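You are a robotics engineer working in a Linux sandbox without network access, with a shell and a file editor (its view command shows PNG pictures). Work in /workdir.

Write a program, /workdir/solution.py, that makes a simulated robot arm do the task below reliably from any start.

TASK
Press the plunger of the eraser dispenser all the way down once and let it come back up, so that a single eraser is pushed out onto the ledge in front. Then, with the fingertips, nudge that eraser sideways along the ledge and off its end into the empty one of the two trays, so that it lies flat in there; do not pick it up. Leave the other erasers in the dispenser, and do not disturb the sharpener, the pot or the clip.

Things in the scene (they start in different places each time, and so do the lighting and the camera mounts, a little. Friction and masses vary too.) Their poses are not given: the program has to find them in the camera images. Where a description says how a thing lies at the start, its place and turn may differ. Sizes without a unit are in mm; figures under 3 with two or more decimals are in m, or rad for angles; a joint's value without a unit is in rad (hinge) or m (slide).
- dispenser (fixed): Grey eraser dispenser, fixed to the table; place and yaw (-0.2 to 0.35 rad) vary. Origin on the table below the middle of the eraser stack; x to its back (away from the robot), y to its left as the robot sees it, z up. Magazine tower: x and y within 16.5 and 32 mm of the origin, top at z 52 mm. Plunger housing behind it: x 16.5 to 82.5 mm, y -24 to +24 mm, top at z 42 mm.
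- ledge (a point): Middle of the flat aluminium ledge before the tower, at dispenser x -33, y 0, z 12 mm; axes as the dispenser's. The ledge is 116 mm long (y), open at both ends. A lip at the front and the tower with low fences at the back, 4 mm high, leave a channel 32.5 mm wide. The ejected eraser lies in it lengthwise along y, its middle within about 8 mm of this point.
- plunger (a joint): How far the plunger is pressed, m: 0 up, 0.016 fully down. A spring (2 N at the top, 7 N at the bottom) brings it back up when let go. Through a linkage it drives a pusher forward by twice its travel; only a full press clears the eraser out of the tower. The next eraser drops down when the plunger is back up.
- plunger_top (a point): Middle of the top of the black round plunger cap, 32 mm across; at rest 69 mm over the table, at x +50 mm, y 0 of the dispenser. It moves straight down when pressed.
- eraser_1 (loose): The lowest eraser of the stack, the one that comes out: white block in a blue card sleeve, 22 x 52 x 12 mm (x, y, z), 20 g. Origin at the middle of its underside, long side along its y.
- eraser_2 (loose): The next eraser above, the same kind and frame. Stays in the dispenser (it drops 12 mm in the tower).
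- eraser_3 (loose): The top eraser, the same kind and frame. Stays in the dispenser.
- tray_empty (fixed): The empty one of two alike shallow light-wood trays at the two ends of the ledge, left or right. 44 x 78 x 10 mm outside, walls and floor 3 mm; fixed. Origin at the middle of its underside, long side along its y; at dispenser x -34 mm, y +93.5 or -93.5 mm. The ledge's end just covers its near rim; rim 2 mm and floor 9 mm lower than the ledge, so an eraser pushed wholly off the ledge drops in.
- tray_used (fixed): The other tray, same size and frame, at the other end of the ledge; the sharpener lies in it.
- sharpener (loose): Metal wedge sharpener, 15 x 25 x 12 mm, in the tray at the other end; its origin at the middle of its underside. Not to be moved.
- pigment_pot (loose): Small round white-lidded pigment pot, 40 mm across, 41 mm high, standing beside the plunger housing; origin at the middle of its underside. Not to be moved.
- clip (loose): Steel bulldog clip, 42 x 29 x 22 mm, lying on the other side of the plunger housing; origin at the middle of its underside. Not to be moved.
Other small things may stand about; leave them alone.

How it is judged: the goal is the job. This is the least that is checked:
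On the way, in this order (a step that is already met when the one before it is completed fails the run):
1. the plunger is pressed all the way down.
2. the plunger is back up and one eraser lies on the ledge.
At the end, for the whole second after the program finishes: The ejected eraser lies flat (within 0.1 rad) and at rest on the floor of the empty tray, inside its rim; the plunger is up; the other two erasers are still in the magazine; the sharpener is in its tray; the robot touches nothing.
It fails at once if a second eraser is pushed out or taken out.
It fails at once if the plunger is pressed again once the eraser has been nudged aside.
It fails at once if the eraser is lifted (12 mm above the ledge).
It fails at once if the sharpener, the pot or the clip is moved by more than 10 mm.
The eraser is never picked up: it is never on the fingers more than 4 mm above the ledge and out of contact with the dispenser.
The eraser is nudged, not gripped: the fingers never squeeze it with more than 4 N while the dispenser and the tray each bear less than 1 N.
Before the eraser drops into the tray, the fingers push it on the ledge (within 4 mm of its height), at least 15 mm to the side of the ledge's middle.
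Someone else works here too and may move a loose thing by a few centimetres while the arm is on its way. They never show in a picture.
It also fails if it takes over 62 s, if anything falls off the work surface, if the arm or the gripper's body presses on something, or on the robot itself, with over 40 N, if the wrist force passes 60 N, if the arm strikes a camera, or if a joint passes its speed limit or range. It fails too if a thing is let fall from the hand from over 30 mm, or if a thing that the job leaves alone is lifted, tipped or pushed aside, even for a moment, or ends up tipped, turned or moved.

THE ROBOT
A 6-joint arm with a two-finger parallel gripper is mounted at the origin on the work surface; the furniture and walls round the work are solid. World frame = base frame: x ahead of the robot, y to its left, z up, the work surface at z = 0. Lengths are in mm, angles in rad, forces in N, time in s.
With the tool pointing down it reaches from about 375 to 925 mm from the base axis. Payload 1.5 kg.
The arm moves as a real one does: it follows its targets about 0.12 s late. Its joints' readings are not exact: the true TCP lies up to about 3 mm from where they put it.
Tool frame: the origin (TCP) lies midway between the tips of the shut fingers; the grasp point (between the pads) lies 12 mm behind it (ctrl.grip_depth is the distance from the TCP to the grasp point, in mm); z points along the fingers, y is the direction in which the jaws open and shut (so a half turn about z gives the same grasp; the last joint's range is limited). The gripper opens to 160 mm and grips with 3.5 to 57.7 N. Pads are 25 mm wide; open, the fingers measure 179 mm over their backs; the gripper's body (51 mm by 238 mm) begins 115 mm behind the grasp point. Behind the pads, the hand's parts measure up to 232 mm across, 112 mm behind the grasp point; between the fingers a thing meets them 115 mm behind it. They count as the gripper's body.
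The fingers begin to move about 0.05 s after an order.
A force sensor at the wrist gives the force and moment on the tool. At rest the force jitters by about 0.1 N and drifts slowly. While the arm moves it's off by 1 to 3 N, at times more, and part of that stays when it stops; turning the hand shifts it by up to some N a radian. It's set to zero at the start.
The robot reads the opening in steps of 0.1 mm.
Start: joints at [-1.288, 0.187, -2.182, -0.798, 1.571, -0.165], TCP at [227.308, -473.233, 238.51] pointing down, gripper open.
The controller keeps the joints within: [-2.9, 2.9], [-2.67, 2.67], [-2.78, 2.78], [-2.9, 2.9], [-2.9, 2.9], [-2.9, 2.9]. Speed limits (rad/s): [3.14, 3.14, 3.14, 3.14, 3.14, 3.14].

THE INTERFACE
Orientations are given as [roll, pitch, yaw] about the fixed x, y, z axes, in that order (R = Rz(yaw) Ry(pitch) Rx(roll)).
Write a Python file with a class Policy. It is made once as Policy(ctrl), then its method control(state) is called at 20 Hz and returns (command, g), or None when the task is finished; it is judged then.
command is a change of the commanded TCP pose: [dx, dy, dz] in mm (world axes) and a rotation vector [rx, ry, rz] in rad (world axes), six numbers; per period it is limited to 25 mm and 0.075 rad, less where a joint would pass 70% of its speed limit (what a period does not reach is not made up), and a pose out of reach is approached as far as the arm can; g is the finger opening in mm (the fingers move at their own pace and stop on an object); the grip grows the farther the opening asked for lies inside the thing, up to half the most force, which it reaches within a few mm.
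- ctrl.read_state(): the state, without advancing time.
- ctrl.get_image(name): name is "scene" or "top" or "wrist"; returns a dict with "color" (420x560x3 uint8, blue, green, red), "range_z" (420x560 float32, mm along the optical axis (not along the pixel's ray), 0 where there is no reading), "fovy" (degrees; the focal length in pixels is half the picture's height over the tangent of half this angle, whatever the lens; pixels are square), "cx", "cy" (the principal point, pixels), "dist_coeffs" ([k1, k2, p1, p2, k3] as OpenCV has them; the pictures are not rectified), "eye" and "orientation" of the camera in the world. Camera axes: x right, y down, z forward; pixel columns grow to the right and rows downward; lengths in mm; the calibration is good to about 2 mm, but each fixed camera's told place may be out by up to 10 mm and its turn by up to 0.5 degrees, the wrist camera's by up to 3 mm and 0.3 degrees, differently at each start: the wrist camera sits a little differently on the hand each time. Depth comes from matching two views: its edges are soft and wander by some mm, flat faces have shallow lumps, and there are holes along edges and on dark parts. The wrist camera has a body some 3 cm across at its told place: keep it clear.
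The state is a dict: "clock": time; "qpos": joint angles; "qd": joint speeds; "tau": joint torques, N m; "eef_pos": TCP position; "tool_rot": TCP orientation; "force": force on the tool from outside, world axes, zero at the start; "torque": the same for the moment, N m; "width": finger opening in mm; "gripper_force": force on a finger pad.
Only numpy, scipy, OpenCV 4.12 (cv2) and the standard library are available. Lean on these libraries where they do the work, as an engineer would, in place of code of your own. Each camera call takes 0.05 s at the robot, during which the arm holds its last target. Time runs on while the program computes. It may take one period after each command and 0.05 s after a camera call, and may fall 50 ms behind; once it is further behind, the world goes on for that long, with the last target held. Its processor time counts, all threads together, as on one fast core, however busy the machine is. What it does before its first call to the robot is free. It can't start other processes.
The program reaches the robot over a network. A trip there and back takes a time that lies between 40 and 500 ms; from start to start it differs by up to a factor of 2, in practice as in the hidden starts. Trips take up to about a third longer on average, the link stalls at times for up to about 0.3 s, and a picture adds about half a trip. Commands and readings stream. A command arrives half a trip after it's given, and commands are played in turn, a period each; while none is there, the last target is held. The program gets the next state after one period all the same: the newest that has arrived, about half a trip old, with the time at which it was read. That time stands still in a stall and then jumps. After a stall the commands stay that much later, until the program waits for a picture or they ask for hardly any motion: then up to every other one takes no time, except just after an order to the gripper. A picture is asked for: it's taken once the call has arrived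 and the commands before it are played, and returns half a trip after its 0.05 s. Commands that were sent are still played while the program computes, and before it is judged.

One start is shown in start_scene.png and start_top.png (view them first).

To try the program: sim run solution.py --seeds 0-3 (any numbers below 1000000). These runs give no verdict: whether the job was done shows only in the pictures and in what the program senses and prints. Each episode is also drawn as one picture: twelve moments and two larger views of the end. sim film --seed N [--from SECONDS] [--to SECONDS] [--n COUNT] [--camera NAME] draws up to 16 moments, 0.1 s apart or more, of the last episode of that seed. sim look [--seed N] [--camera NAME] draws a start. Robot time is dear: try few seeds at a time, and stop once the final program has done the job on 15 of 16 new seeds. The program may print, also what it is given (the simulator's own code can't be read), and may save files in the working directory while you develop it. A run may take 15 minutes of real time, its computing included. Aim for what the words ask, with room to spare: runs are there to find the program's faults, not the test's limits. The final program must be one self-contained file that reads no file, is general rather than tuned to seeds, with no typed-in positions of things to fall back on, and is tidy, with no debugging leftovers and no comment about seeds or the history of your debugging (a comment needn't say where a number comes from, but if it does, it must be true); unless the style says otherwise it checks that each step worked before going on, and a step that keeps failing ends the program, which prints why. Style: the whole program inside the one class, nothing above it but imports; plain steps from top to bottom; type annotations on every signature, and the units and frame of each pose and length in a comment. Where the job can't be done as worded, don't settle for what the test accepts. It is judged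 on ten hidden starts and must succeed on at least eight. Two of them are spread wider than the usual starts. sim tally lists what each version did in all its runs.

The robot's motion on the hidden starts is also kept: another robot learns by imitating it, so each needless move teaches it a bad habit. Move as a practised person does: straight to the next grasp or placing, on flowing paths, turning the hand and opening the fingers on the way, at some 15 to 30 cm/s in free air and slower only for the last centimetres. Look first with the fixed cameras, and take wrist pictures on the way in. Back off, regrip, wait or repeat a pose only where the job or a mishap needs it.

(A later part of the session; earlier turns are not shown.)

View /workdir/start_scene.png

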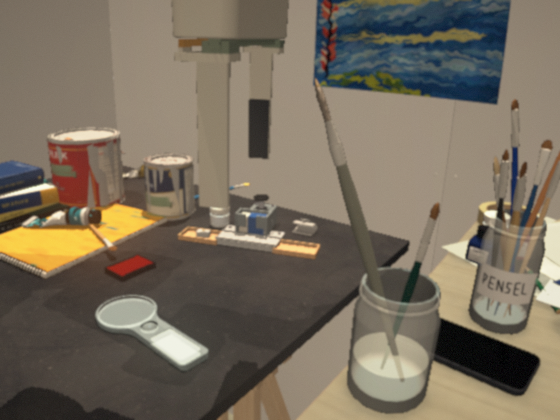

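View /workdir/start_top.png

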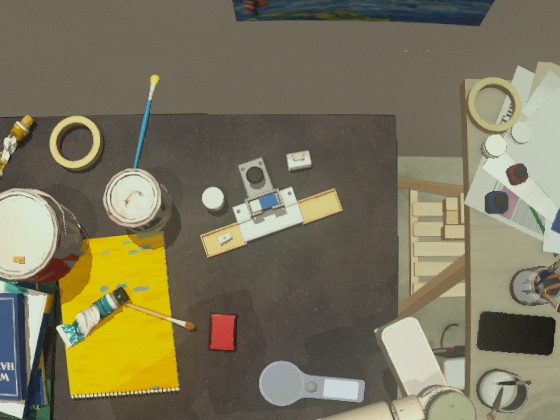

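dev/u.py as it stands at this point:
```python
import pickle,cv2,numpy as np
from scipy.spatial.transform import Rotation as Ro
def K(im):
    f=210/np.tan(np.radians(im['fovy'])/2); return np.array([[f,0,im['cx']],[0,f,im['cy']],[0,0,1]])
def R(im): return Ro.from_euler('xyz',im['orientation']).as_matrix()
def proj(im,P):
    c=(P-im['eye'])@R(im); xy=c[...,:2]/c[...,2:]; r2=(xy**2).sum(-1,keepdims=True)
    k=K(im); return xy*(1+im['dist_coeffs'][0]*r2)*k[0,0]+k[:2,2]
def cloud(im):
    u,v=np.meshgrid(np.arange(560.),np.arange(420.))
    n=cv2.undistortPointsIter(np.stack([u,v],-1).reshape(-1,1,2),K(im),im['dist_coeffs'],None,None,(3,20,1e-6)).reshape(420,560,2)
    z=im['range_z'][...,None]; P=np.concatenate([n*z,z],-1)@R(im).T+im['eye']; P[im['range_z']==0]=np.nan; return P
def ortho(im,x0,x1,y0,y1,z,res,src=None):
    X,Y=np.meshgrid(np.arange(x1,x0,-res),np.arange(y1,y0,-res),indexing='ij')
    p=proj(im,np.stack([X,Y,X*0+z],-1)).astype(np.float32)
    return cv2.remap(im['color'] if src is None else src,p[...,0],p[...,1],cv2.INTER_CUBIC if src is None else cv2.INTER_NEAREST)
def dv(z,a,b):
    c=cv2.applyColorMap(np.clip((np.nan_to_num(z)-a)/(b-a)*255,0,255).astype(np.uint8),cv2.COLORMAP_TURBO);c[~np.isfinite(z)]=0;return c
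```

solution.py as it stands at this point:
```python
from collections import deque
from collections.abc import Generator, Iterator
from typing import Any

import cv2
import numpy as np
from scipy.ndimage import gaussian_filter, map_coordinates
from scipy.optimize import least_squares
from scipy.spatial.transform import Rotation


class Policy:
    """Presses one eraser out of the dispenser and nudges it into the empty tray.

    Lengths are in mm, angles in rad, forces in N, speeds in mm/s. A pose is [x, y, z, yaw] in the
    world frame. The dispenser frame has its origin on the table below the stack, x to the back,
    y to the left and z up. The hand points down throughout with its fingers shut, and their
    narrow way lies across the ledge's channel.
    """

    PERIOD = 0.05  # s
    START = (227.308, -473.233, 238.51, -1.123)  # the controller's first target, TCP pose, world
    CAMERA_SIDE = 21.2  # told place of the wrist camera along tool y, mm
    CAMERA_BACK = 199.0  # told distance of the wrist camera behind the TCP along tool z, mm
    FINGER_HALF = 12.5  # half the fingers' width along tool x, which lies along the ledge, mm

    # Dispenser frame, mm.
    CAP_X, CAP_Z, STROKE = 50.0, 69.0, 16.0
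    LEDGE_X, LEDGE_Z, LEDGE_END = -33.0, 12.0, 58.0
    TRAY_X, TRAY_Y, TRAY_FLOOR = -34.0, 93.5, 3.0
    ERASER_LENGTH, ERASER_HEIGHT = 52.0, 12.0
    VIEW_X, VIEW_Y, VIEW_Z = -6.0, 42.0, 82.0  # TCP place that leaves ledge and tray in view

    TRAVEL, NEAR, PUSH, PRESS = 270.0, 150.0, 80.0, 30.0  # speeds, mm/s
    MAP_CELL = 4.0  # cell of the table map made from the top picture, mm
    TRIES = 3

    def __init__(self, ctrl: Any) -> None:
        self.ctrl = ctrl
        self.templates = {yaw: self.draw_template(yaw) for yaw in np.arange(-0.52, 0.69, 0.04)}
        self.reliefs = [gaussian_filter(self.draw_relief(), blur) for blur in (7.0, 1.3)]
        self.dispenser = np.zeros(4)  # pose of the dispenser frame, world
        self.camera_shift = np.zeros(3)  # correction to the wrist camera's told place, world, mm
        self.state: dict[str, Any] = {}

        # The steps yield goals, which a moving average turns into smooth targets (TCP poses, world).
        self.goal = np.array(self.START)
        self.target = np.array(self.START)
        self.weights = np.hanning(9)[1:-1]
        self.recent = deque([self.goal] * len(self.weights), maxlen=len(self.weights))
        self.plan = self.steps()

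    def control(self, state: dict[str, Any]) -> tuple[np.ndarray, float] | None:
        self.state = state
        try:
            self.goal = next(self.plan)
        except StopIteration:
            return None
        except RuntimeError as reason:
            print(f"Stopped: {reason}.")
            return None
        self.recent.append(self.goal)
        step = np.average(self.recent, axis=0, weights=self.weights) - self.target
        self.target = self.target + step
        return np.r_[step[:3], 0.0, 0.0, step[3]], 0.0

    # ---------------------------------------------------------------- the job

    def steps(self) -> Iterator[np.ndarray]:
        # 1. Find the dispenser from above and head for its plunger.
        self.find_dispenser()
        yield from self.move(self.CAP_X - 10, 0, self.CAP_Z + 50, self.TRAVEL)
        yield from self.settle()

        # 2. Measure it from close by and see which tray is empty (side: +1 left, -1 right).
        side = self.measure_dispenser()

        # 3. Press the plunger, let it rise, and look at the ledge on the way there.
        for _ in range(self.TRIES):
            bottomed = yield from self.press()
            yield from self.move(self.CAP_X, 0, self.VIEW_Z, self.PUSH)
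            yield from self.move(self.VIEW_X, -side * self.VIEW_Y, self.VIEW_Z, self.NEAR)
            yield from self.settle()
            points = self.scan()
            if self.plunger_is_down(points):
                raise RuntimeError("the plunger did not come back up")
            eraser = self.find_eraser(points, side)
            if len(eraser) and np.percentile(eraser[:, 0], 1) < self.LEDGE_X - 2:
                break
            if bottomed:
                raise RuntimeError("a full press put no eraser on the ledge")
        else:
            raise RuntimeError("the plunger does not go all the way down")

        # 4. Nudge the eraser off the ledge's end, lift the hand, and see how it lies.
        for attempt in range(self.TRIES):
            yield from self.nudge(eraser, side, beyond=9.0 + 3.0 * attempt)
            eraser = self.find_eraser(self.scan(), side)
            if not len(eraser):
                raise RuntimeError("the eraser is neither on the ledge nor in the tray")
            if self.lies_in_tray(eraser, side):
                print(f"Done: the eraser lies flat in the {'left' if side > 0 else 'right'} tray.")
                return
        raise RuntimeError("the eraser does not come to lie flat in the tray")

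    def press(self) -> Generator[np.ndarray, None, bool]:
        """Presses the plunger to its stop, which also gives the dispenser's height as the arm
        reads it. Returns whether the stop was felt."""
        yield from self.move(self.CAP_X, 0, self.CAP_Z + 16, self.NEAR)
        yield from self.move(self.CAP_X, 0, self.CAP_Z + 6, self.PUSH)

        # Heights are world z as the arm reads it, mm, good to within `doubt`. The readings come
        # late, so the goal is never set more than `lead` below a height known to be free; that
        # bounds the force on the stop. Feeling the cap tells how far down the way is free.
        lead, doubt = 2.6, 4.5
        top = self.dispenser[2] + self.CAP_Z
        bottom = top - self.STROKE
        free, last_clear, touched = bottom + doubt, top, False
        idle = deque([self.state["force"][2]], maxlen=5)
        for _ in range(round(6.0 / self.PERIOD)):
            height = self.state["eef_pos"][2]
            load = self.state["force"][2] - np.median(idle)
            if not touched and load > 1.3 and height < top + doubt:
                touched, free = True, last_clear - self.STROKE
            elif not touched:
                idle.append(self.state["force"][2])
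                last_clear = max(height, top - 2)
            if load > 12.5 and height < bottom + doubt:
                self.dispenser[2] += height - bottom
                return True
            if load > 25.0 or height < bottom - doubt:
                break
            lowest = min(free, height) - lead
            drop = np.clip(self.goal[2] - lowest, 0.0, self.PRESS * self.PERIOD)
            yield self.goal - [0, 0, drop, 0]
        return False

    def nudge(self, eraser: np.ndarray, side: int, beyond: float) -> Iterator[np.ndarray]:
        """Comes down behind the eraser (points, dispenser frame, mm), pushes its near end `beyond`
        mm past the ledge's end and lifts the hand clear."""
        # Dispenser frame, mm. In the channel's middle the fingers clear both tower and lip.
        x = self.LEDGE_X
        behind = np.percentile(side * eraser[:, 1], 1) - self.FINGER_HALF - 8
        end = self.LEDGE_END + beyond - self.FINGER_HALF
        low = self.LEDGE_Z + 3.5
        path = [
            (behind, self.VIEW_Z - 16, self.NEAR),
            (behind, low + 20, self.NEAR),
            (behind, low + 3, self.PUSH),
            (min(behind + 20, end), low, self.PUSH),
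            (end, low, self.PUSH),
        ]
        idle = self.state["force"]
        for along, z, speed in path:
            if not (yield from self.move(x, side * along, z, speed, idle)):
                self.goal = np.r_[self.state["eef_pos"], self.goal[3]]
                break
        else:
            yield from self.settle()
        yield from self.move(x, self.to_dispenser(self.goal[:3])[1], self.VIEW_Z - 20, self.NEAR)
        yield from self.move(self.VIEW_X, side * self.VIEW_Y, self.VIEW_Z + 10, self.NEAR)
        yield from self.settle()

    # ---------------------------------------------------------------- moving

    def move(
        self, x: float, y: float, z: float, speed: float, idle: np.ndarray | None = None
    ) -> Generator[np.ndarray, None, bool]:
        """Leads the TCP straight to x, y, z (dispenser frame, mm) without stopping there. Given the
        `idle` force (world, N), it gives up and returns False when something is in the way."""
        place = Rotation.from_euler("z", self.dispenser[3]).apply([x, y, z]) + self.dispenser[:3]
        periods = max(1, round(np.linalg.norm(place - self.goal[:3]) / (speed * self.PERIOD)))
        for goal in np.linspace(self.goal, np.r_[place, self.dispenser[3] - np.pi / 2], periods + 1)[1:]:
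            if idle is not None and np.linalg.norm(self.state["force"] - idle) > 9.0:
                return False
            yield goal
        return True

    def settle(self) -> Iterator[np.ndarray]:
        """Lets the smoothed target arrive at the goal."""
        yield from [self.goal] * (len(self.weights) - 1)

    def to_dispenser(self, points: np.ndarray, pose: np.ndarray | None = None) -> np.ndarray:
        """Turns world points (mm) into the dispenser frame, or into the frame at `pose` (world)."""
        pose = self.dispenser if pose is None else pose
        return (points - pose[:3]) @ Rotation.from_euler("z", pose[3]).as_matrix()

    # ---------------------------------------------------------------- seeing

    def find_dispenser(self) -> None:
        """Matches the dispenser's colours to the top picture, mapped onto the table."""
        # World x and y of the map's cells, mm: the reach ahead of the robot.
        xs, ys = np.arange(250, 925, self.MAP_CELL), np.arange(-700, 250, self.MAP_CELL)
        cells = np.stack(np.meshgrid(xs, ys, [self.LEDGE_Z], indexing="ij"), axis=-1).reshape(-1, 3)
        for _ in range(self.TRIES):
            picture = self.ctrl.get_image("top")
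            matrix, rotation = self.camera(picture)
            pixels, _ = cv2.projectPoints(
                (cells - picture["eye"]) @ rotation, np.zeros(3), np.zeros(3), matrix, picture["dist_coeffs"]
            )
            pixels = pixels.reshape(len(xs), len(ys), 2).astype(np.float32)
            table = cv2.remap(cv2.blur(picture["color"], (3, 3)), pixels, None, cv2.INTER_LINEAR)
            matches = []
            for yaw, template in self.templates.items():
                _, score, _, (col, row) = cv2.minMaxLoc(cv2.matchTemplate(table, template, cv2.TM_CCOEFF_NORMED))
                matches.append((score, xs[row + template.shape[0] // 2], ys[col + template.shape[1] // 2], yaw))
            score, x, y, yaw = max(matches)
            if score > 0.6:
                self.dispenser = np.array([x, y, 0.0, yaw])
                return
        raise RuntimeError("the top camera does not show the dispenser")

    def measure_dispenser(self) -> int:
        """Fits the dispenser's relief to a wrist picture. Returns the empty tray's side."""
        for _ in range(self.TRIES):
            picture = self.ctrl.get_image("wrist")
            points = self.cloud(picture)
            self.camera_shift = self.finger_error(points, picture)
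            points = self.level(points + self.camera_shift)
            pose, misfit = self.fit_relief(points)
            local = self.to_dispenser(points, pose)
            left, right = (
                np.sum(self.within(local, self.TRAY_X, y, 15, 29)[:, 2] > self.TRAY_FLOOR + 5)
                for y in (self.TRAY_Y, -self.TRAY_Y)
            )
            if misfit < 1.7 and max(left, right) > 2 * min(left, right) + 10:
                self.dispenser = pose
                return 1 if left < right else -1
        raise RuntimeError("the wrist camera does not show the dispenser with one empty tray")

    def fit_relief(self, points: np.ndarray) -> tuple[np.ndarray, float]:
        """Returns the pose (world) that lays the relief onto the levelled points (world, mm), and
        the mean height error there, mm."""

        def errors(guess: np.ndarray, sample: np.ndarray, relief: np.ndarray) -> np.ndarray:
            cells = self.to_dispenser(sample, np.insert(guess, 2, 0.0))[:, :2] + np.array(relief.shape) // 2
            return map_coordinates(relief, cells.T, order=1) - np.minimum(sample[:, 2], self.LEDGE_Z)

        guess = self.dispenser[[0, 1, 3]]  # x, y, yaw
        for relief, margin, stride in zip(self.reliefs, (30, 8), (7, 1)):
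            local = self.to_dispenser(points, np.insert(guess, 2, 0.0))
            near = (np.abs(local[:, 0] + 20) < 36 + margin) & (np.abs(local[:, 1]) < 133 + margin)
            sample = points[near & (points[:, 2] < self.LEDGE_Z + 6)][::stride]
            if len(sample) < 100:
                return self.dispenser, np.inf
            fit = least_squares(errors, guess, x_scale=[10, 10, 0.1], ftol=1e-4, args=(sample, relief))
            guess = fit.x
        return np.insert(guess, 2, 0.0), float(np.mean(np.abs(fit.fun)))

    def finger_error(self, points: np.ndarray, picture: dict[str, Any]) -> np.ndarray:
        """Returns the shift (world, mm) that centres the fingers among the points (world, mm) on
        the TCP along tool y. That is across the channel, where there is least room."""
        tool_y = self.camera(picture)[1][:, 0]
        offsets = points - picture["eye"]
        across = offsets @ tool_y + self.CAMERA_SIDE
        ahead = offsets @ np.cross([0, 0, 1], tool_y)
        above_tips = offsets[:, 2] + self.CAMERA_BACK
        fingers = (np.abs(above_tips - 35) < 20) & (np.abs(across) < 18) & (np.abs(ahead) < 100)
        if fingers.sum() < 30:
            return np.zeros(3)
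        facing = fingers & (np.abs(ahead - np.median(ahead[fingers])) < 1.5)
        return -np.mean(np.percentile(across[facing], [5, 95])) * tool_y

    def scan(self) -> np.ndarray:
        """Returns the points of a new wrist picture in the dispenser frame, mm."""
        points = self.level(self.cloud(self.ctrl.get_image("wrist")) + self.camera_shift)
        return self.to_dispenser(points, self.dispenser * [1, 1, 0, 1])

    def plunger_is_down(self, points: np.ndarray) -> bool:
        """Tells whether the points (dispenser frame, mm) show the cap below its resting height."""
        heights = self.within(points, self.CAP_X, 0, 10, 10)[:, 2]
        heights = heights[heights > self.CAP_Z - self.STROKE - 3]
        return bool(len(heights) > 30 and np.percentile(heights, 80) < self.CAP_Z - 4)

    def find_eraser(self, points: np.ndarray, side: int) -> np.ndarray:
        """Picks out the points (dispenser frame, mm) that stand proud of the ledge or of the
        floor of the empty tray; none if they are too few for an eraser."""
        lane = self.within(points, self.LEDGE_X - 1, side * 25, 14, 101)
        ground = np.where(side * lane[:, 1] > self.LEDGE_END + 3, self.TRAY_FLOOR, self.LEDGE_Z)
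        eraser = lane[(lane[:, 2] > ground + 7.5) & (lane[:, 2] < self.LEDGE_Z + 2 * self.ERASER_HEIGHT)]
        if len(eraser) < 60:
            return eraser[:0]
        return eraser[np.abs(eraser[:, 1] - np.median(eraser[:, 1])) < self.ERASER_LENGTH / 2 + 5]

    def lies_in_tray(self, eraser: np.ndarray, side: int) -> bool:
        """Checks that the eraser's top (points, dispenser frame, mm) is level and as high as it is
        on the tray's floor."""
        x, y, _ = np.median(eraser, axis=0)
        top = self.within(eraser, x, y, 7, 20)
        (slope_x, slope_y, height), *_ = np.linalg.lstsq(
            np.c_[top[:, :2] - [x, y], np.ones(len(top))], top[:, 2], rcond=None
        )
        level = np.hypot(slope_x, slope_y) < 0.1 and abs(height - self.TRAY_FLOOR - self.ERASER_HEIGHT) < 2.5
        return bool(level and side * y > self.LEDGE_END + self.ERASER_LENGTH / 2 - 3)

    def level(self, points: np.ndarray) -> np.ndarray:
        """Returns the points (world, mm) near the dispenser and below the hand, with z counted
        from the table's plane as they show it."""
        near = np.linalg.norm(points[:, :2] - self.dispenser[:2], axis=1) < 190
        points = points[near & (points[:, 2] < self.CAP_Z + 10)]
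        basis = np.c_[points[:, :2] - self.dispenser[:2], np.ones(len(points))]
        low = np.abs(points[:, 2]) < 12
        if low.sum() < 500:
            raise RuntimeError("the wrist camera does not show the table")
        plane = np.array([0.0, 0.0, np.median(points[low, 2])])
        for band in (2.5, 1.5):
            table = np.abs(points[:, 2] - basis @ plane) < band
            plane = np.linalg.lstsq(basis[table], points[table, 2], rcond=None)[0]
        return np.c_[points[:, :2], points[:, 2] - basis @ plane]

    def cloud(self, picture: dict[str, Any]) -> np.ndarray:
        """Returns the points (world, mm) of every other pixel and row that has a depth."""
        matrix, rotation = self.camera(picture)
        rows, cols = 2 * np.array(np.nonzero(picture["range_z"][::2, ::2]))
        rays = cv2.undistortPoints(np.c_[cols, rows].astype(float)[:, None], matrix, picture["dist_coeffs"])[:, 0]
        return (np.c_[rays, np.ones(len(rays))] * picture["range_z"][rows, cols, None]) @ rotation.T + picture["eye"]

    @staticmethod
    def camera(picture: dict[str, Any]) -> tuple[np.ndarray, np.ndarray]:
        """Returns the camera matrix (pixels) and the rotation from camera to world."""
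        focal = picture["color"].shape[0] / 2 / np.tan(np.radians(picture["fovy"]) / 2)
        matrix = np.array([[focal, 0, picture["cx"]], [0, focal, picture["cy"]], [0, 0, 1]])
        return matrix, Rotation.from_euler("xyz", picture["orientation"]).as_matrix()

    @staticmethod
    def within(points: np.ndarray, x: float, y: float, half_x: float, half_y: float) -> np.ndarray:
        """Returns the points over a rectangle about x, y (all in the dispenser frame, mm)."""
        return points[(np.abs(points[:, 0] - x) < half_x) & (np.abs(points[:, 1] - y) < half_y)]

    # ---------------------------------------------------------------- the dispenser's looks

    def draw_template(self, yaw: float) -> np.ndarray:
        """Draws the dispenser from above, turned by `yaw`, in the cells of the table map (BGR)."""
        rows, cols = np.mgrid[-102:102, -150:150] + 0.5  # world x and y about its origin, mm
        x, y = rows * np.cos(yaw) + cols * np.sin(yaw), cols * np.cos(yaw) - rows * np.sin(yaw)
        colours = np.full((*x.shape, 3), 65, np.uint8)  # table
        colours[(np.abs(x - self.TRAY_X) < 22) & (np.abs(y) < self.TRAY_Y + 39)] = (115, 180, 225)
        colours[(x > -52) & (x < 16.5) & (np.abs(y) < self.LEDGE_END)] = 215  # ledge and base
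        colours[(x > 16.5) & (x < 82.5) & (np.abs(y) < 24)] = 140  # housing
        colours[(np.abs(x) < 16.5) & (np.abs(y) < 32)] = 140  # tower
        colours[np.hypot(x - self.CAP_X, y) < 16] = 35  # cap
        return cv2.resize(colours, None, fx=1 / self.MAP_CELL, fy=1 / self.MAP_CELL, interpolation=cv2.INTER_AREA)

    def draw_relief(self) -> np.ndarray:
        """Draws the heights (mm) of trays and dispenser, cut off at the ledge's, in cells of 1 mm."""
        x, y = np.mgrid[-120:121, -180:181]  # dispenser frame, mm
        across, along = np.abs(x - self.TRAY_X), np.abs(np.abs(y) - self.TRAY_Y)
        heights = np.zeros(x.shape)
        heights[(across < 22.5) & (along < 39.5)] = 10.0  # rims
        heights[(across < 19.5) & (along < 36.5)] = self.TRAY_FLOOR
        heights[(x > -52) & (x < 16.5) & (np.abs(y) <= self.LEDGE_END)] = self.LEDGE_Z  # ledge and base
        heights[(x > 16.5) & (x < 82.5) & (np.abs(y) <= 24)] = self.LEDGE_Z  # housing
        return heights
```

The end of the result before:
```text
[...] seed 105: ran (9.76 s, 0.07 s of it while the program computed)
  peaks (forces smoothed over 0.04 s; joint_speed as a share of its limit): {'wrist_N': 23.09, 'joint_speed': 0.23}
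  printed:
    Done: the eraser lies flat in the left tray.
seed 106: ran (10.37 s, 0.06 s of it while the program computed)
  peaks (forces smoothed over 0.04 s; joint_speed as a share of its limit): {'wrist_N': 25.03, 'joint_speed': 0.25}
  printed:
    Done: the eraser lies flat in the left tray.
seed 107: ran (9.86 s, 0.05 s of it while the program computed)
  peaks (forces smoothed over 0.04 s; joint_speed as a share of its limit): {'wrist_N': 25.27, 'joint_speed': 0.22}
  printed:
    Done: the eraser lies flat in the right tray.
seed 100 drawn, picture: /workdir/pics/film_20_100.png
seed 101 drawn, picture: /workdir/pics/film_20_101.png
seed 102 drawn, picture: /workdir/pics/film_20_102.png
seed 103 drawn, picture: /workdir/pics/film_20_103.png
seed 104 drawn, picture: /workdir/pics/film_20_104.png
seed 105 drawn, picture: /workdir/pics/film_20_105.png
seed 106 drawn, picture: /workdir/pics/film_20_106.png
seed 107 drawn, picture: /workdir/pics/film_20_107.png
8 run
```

```bash
cd /workdir; sim film --seed 100 --n 2 --camera top; python3 - <<'E'
import cv2,glob,numpy as np
o=[cv2.imread(f'pics/film_20_{s}.png')[675:] for s in range(100,108)]
o=[np.hstack([i[40:400,100:420],cv2.resize(i[90:290,790:1010],(396,360))]) for i in o]
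cv2.imwrite('pics/w.png',np.vstack([np.hstack(o[i:i+2]) for i in range(0,8,2)]))
print([(f,cv2.imread(f).shape) for f in glob.glob('pics/part*100*')])
E
```

View /workdir/pics/w.png

```text
picture: /workdir/pics/part_2_100.png
[('pics/part_2_100.png', (450, 1200, 3))]
```

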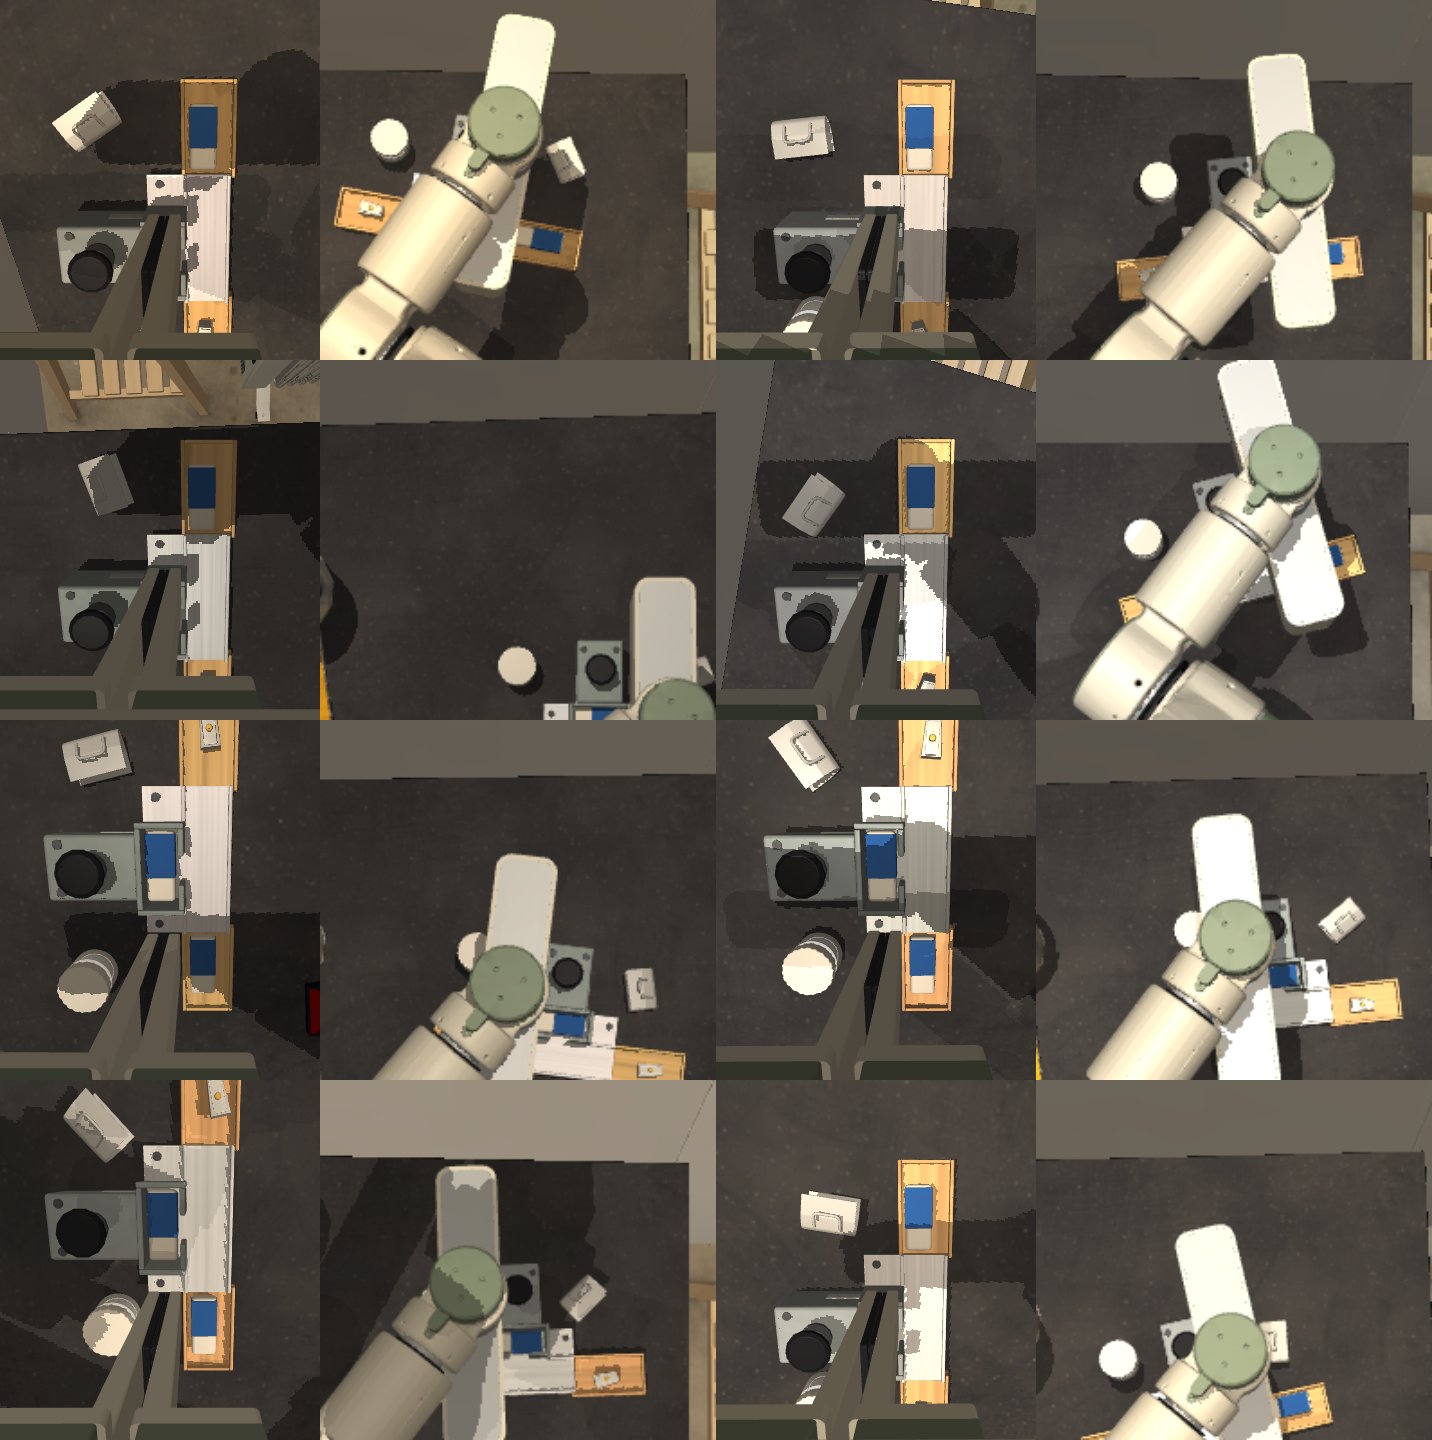

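```bash
cd /workdir; sed -n 1,175p solution.py; cat solution.py dev/tail.py > dev/run.py; cat >> dev/run.py <<'E'
    n=0
    def nudge(s,e,side,beyond):
        s.n+=1
        yield from super().nudge(e,side,[-45,-4,beyond][min(s.n-1,2)])
E
sim run dev/run.py --seeds 5
```

```text
from collections import deque
from collections.abc import Generator, Iterator
from typing import Any

import cv2
import numpy as np
from scipy.ndimage import gaussian_filter, map_coordinates
from scipy.optimize import least_squares
from scipy.spatial.transform import Rotation


class Policy:
    """Presses one eraser out of the dispenser and nudges it into the empty tray.

    Lengths are in mm, angles in rad, forces in N, speeds in mm/s. A pose is [x, y, z, yaw] in the
    world frame. The dispenser frame has its origin on the table below the stack, x to the back,
    y to the left and z up. The hand points down throughout with its fingers shut, and their
    narrow way lies across the ledge's channel.
    """

    PERIOD = 0.05  # s
    START = (227.308, -473.233, 238.51, -1.123)  # the controller's first target, TCP pose, world
    CAMERA_SIDE = 21.2  # told place of the wrist camera along tool y, mm
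    CAMERA_BACK = 199.0  # told distance of the wrist camera behind the TCP along tool z, mm
    FINGER_HALF = 12.5  # half the fingers' width along tool x, which lies along the ledge, mm

    # Dispenser frame, mm.
    CAP_X, CAP_Z, STROKE = 50.0, 69.0, 16.0
    LEDGE_X, LEDGE_Z, LEDGE_END = -33.0, 12.0, 58.0
    TRAY_X, TRAY_Y, TRAY_FLOOR = -34.0, 93.5, 3.0
    ERASER_LENGTH, ERASER_HEIGHT = 52.0, 12.0
    VIEW_X, VIEW_Y, VIEW_Z = -6.0, 42.0, 82.0  # TCP place that leaves ledge and tray in view

    TRAVEL, NEAR, PUSH, PRESS = 270.0, 150.0, 80.0, 30.0  # speeds, mm/s
    MAP_CELL = 4.0  # cell of the table map made from the top picture, mm
    TRIES = 3

    def __init__(self, ctrl: Any) -> None:
        self.ctrl = ctrl
        self.templates = {yaw: self.draw_template(yaw) for yaw in np.arange(-0.52, 0.69, 0.04)}
        self.reliefs = [gaussian_filter(self.draw_relief(), blur) for blur in (7.0, 1.3)]
        self.dispenser = np.zeros(4)  # pose of the dispenser frame, world
        self.camera_shift = np.zeros(3)  # correction to the wrist camera's told place, world, mm
        self.state: dict[str, Any] = {}

        # The steps yield goals, which a moving average turns into smooth targets (TCP poses, world).
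        self.goal = np.array(self.START)
        self.target = np.array(self.START)
        self.weights = np.hanning(9)[1:-1]
        self.recent = deque([self.goal] * len(self.weights), maxlen=len(self.weights))
        self.plan = self.steps()

    def control(self, state: dict[str, Any]) -> tuple[np.ndarray, float] | None:
        self.state = state
        try:
            self.goal = next(self.plan)
        except StopIteration:
            return None
        except RuntimeError as reason:
            print(f"Stopped: {reason}.")
            return None
        self.recent.append(self.goal)
        step = np.average(self.recent, axis=0, weights=self.weights) - self.target
        self.target = self.target + step
        return np.r_[step[:3], 0.0, 0.0, step[3]], 0.0

    # ---------------------------------------------------------------- the job

    def steps(self) -> Iterator[np.ndarray]:
        # 1. Find the dispenser from above and head for its plunger.
        self.find_dispenser()
        yield from self.move(self.CAP_X - 10, 0, self.CAP_Z + 50, self.TRAVEL)
        yield from self.settle()

        # 2. Measure it from close by and see which tray is empty (side: +1 left, -1 right).
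        side = self.measure_dispenser()

        # 3. Press the plunger, let it rise, and look at the ledge on the way there.
        for _ in range(self.TRIES):
            bottomed = yield from self.press()
            yield from self.move(self.CAP_X, 0, self.VIEW_Z, self.PUSH)
            yield from self.move(self.VIEW_X, -side * self.VIEW_Y, self.VIEW_Z, self.NEAR)
            yield from self.settle()
            points = self.scan()
            if self.plunger_is_down(points):
                raise RuntimeError("the plunger did not come back up")
            eraser = self.find_eraser(points, side)
            if len(eraser) and np.percentile(eraser[:, 0], 1) < self.LEDGE_X - 2:
                break
            if bottomed:
                raise RuntimeError("a full press put no eraser on the ledge")
        else:
            raise RuntimeError("the plunger does not go all the way down")

        # 4. Nudge the eraser off the ledge's end, lift the hand, and see how it lies.
        for attempt in range(self.TRIES):
            yield from self.nudge(eraser, side, beyond=9.0 + 3.0 * attempt)
            eraser = self.find_eraser(self.scan(), side)
            if not len(eraser):
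                raise RuntimeError("the eraser is neither on the ledge nor in the tray")
            if self.lies_in_tray(eraser, side):
                print(f"Done: the eraser lies flat in the {'left' if side > 0 else 'right'} tray.")
                return
        raise RuntimeError("the eraser does not come to lie flat in the tray")

    def press(self) -> Generator[np.ndarray, None, bool]:
        """Presses the plunger to its stop, which also gives the dispenser's height as the arm
        reads it. Returns whether the stop was felt."""
        yield from self.move(self.CAP_X, 0, self.CAP_Z + 16, self.NEAR)
        yield from self.move(self.CAP_X, 0, self.CAP_Z + 6, self.PUSH)

        # Heights are world z as the arm reads it, mm, good to within `doubt`. The readings come
        # late, so the goal is never set more than `lead` below a height known to be free; that
        # bounds the force on the stop. Feeling the cap tells how far down the way is free.
        lead, doubt = 2.6, 4.5
        top = self.dispenser[2] + self.CAP_Z
        bottom = top - self.STROKE
        free, last_clear, touched = bottom + doubt, top, False
        idle = deque([self.state["force"][2]], maxlen=5)
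        for _ in range(round(6.0 / self.PERIOD)):
            height = self.state["eef_pos"][2]
            load = self.state["force"][2] - np.median(idle)
            if not touched and load > 1.3 and height < top + doubt:
                touched, free = True, last_clear - self.STROKE
            elif not touched:
                idle.append(self.state["force"][2])
                last_clear = max(height, top - 2)
            if load > 12.5 and height < bottom + doubt:
                self.dispenser[2] += height - bottom
                return True
            if load > 25.0 or height < bottom - doubt:
                break
            lowest = min(free, height) - lead
            drop = np.clip(self.goal[2] - lowest, 0.0, self.PRESS * self.PERIOD)
            yield self.goal - [0, 0, drop, 0]
        return False

    def nudge(self, eraser: np.ndarray, side: int, beyond: float) -> Iterator[np.ndarray]:
        """Comes down behind the eraser (points, dispenser frame, mm), pushes its near end `beyond`
        mm past the ledge's end and lifts the hand clear."""
        # Dispenser frame, mm. In the channel's middle the fingers clear both tower and lip.
        x = self.LEDGE_X
        behind = np.percentile(side * eraser[:, 1], 1) - self.FINGER_HALF - 8
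        end = self.LEDGE_END + beyond - self.FINGER_HALF
        low = self.LEDGE_Z + 3.5
        path = [
            (behind, self.VIEW_Z - 16, self.NEAR),
            (behind, low + 20, self.NEAR),
            (behind, low + 3, self.PUSH),
            (min(behind + 20, end), low, self.PUSH),
            (end, low, self.PUSH),
        ]
        idle = self.state["force"]
        for along, z, speed in path:
            if not (yield from self.move(x, side * along, z, speed, idle)):
                self.goal = np.r_[self.state["eef_pos"], self.goal[3]]
                break
        else:
            yield from self.settle()
        yield from self.move(x, self.to_dispenser(self.goal[:3])[1], self.VIEW_Z - 20, self.NEAR)
        yield from self.move(self.VIEW_X, side * self.VIEW_Y, self.VIEW_Z + 10, self.NEAR)
        yield from self.settle()

    # ---------------------------------------------------------------- moving

    def move(
        self, x: float, y: float, z: float, speed: float, idle: np.ndarray | None = None
    ) -> Generator[np.ndarray, None, bool]:
        """Leads the TCP straight to x, y, z (dispenser frame, mm) without stopping there. Given the
        `idle` force (world, N), it gives up and returns False when something is in the way."""
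        place = Rotation.from_euler("z", self.dispenser[3]).apply([x, y, z]) + self.dispenser[:3]
        periods = max(1, round(np.linalg.norm(place - self.goal[:3]) / (speed * self.PERIOD)))
        for goal in np.linspace(self.goal, np.r_[place, self.dispenser[3] - np.pi / 2], periods + 1)[1:]:
            if idle is not None and np.linalg.norm(self.state["force"] - idle) > 9.0:
                return False
seed 5: ran (15.33 s, 0.05 s of it while the program computed)
  peaks (forces smoothed over 0.04 s; joint_speed as a share of its limit): {'wrist_N': 18.15, 'joint_speed': 0.25}
  printed:
    top [598.0, -256.0, 0.0, -0.04] wrist [600.16, -255.12, 0.0, -0.04] shift [ 1.8 -0.1 -0. ] side 1
    press True dz -1.18 t 4.22
    eraser 342 [[-39.3, -28.5, -20.2], [-25.7, -2.6, 24.5], [20.1, 23.7, 25.4]]
    eraser 376 [[-39.6, -29.8, -20.1], [11.4, 35.2, 63.2], [18.0, 23.6, 25.4]]
    eraser 312 [[-41.2, -30.4, -20.2], [52.0, 73.3, 101.0], [11.8, 20.5, 25.1]]
    eraser 313 [[-39.4, -30.4, -20.1], [62.6, 84.7, 114.3], [10.9, 14.7, 16.5]]
    Done: the eraser lies flat in the left tray.
    /workdir/data/r6001.pkl
seed 5 drawn, picture: /workdir/pics/film_21_5.png
1 run
```

```bash
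cd /workdir; sim run solution.py --seeds 108-115 | grep -v drawn; python3 - <<'E'
import cv2,glob,numpy as np
o=[cv2.imread(glob.glob(f'pics/film_*_{s}.png')[0])[675:] for s in range(108,116)]
o=[i[20:400,100:420] for i in o]
cv2.imwrite('pics/w.png',np.vstack([np.hstack(o[i:i+4]) for i in (0,4)]))
E
for s in $(seq 100 115); do sim film --seed $s --n 2 --camera top >/dev/null; done
python3 - <<'E'
import cv2,glob,os,numpy as np
o=[]
for s in range(100,116):
    i=cv2.imread(max(glob.glob(f'pics/part_*_{s}.png'),key=os.path.getmtime)); a,b=i[100:300,190:450],i[100:300,790:1050]
    o.append(np.hstack([a,cv2.addWeighted(a,.5,b,.5,0)]))
cv2.imwrite('pics/w2.png',np.vstack([np.hstack(o[i:i+4]) for i in range(0,16,4)]))
E
sim tally
```

View /workdir/pics/w.png

View /workdir/pics/w2.png

```text
seed 108: ran (9.97 s, 0.07 s of it while the program computed)
  peaks (forces smoothed over 0.04 s; joint_speed as a share of its limit): {'wrist_N': 26.47, 'joint_speed': 0.27}
  printed:
    Done: the eraser lies flat in the left tray.
seed 109: ran (9.59 s, 0.09 s of it while the program computed)
  peaks (forces smoothed over 0.04 s; joint_speed as a share of its limit): {'wrist_N': 21.12, 'joint_speed': 0.27}
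  printed:
    Done: the eraser lies flat in the left tray.
seed 110: ran (10.25 s, 0.06 s of it while the program computed)
  peaks (forces smoothed over 0.04 s; joint_speed as a share of its limit): {'wrist_N': 23.56, 'joint_speed': 0.24}
  printed:
    Done: the eraser lies flat in the right tray.
seed 111: ran (10.17 s, 0.07 s of it while the program computed)
  peaks (forces smoothed over 0.04 s; joint_speed as a share of its limit): {'wrist_N': 28.89, 'joint_speed': 0.23}
  printed:
    Done: the eraser lies flat in the right tray.
seed 112: ran (10.18 s, 0.06 s of it while the program computed)
  peaks (forces smoothed over 0.04 s; joint_speed as a share of its limit): {'wrist_N': 24.08, 'joint_speed': 0.28}
  printed:
    Done: the eraser lies flat in the left tray.
seed 113: ran (9.67 s, 0.05 s of it while the program computed)
  peaks (forces smoothed over 0.04 s; joint_speed as a share of its limit): {'wrist_N': 19.46, 'joint_speed': 0.25}
  printed:
    Done: the eraser lies flat in the left tray.
seed 114: ran (9.85 s, 0.07 s of it while the program computed)
  peaks (forces smoothed over 0.04 s; joint_speed as a share of its limit): {'wrist_N': 19.53, 'joint_speed': 0.22}
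  printed:
    Done: the eraser lies flat in the left tray.
seed 115: ran (11.03 s, 0.14 s of it while the program computed)
  peaks (forces smoothed over 0.04 s; joint_speed as a share of its limit): {'wrist_N': 25.76, 'joint_speed': 0.21}
  printed:
    Done: the eraser lies flat in the right tray.
8 run
version 1, dev/grab.py: 4 runs, on seeds 0-3; peak wrist force 0 N, highest fall 0 mm, largest shift of a thing to be left alone 0 mm
version 2, dev/probe.py: 2 runs, on seeds 0-1; peak wrist force 34 N, highest fall 3 mm, largest shift of a thing to be left alone 0 mm
version 3, dev/run.py: 2 runs, on seeds 2-3; peak wrist force 17 N, highest fall 4 mm, largest shift of a thing to be left alone 0 mm
version 4, dev/run.py: 4 runs, on seeds 3-6; peak wrist force 34 N, highest fall 3 mm, largest shift of a thing to be left alone 0 mm
version 5, solution.py as it stands: 16 runs, on seeds 100-115; peak wrist force 29 N, highest fall 4 mm, largest shift of a thing to be left alone 0 mm
version 6, dev/run.py: 1 runs, on seeds 5; peak wrist force 18 N, highest fall 2 mm, largest shift of a thing to be left alone 0 mm
```

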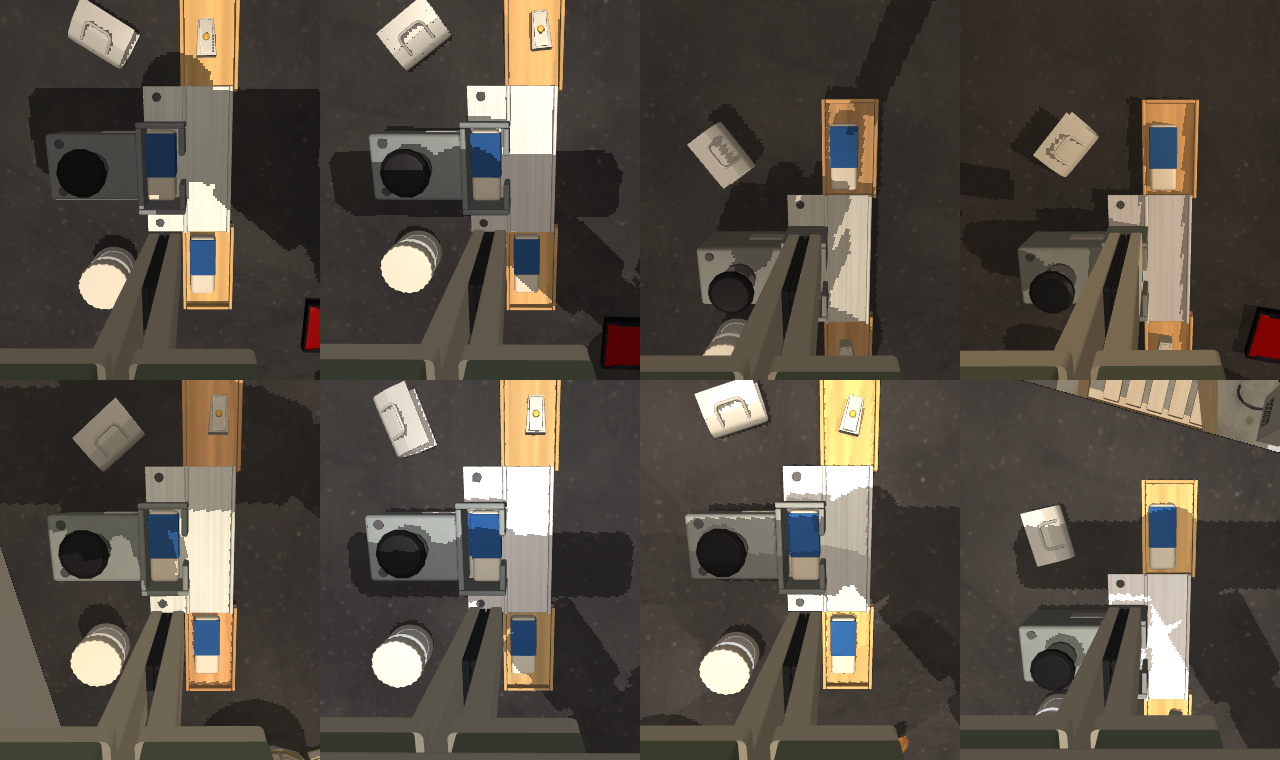

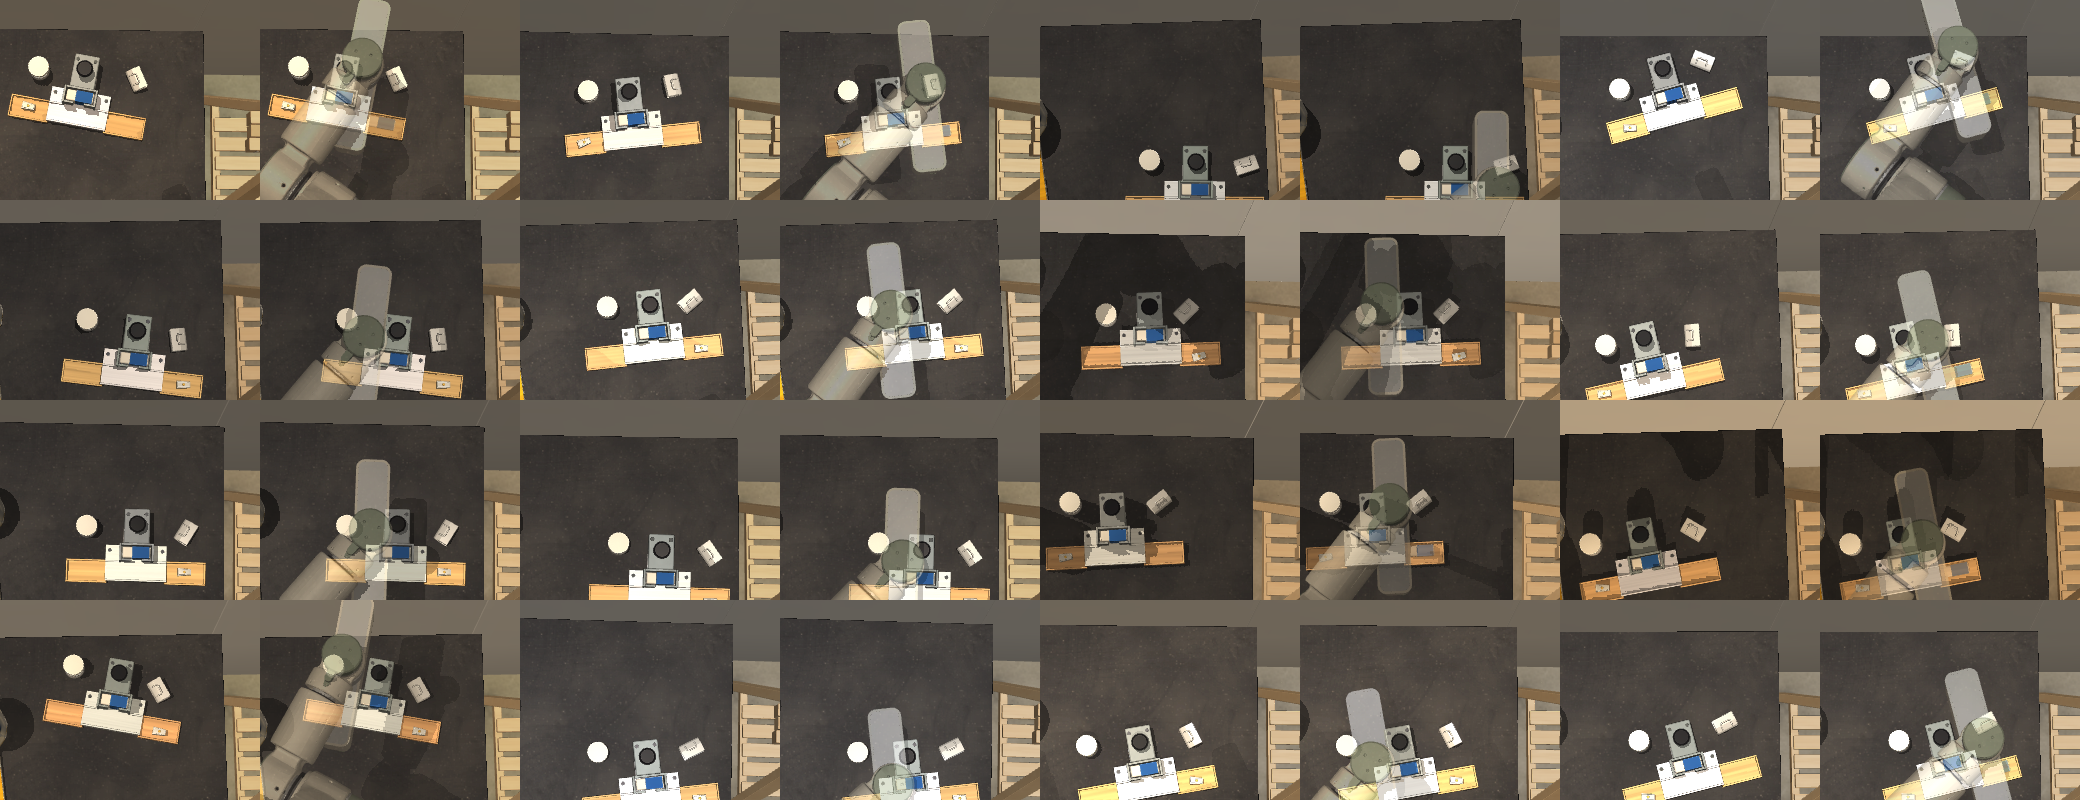

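```bash
cd /workdir; for s in 106 110 111 $(seq 200 239); do sim look --seed $s --camera top >/dev/null; done; cat > dev/off3.py <<'E'
import sys; sys.path.insert(0,'.')
from u import *
src=open('solution.py').read()
src=src.replace("            if score > 0.6:","            t2=table.copy(); r0,c0=int((x-250)/4),int((y+700)/4); t2[max(r0-25,0):r0+25,max(c0-38,0):c0+38]=65; print('score %.2f next %.2f'%(score,max(cv2.matchTemplate(t2,t,cv2.TM_CCOEFF_NORMED).max() for t in self.templates.values())),x,y,round(yaw,2))\n            if True:")
exec(src)
class C:
    def get_image(s,n): return s.im
c=C();p=Policy(c);base=pickle.load(open('data/s0.pkl','rb'))['top']
for s in [106,110,111]+list(range(200,240)):
    i=cv2.imread(f'pics/look_{s}.png'); print(s,i.shape,end=' '); c.im=dict(base,color=cv2.resize(i,(560,420))); p.find_dispenser()
E
python3 dev/off3.py
```

```text
[ WARN:0@0.416] global loadsave.cpp:275 findDecoder imread_('pics/look_106.png'): can't open/read file: check file path/integrity
Traceback (most recent call last):
  File "/workdir/dev/off3.py", line 10, in <module>
    i=cv2.imread(f'pics/look_{s}.png'); print(s,i.shape,end=' '); c.im=dict(base,color=cv2.resize(i,(560,420))); p.find_dispenser()
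                                                ^^^^^^^
AttributeError: 'NoneType' object has no attribute 'shape'
```

```bash
cd /workdir; ls -tr pics | grep look | head -50; sim look --seed 110 --camera top
```

```text
look_1.png
look_2.png
look_3.png
look_4.png
look_5.png
look_6.png
look_7.png
look_8.png
look_9.png
look_10.png
look_11.png
look_12.png
look_13.png
look_14.png
look_15.png
look_16.png
look_17.png
look_18.png
look_19.png
look_20.png
look_21.png
look_22.png
look_23.png
look_24.png
look_25.png
look_26.png
look_27.png
look_28.png
look_29.png
look_30.png
look_31.png
look_32.png
look_33.png
look_34.png
look_35.png
look_36.png
look_37.png
look_38.png
look_39.png
look_40.png
look_41.png
look_42.png
look_43.png
look_44.png
picture: /workdir/pics/look_45.png
```

```bash
cd /workdir; sed -i "s/for s in \[106,110,111\]+list(range(200,240)):/for k,s in enumerate([106,110,111]+list(range(200,240)),2):/; s/look_{s}/look_{k}/" dev/off3.py; python3 dev/off3.py
```

```text
106 (420, 560, 3) score 0.84 next 0.50 498.0 -276.0 -0.0
110 (420, 560, 3) score 0.73 next 0.51 502.0 -208.0 -0.0
111 (420, 560, 3) score 0.79 next 0.43 450.0 -228.0 0.16
200 (420, 560, 3) score 0.83 next 0.51 474.0 -228.0 -0.16
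201 (420, 560, 3) score 0.82 next 0.52 470.0 -256.0 0.08
202 (420, 560, 3) score 0.84 next 0.51 430.0 -264.0 0.16
203 (420, 560, 3) score 0.68 next 0.50 606.0 -248.0 -0.12
204 (420, 560, 3) score 0.74 next 0.48 434.0 -312.0 -0.12
205 (420, 560, 3) score 0.82 next 0.51 454.0 -272.0 -0.12
206 (420, 560, 3) score 0.81 next 0.50 546.0 -308.0 -0.04
207 (420, 560, 3) score 0.78 next 0.49 554.0 -344.0 0.12
208 (420, 560, 3) score 0.84 next 0.58 470.0 -240.0 0.08
209 (420, 560, 3) score 0.83 next 0.53 414.0 -304.0 -0.2
210 (420, 560, 3) score 0.85 next 0.54 454.0 -280.0 0.12
211 (420, 560, 3) score 0.80 next 0.51 526.0 -300.0 0.12
212 (420, 560, 3) score 0.81 next 0.51 446.0 -336.0 0.2
213 (420, 560, 3) score 0.80 next 0.52 586.0 -336.0 -0.0
214 (420, 560, 3) score 0.84 next 0.54 446.0 -280.0 0.28
215 (420, 560, 3) score 0.80 next 0.52 594.0 -288.0 0.24
216 (420, 560, 3) score 0.83 next 0.50 482.0 -284.0 0.08
217 (420, 560, 3) score 0.83 next 0.52 558.0 -256.0 0.12
218 (420, 560, 3) score 0.79 next 0.49 542.0 -264.0 0.12
219 (420, 560, 3) score 0.82 next 0.54 558.0 -272.0 0.32
220 (420, 560, 3) score 0.83 next 0.52 502.0 -224.0 0.28
221 (420, 560, 3) score 0.82 next 0.54 570.0 -224.0 0.16
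222 (420, 560, 3) score 0.82 next 0.55 586.0 -204.0 0.24
223 (420, 560, 3) score 0.80 next 0.50 442.0 -336.0 -0.04
224 (420, 560, 3) score 0.84 next 0.54 550.0 -264.0 -0.16
225 (420, 560, 3) score 0.83 next 0.54 518.0 -232.0 -0.12
226 (420, 560, 3) score 0.82 next 0.52 458.0 -272.0 0.24
227 (420, 560, 3) score 0.84 next 0.52 482.0 -204.0 -0.0
228 (420, 560, 3) score 0.81 next 0.52 578.0 -256.0 -0.08
229 (420, 560, 3) score 0.83 next 0.49 442.0 -308.0 -0.04
230 (420, 560, 3) score 0.81 next 0.52 574.0 -272.0 0.32
231 (420, 560, 3) score 0.82 next 0.50 586.0 -256.0 -0.0
232 (420, 560, 3) score 0.84 next 0.51 438.0 -292.0 -0.08
233 (420, 560, 3) score 0.77 next 0.48 534.0 -240.0 0.04
234 (420, 560, 3) score 0.73 next 0.45 578.0 -324.0 -0.04
235 (420, 560, 3) score 0.80 next 0.53 506.0 -284.0 -0.2
236 (420, 560, 3) score 0.82 next 0.52 518.0 -208.0 0.2
237 (420, 560, 3) score 0.80 next 0.51 530.0 -300.0 0.2
238 (420, 560, 3) score 0.82 next 0.53 454.0 -268.0 0.08
239 (420, 560, 3) score 0.82 next 0.52 406.0 -308.0 -0.04
```

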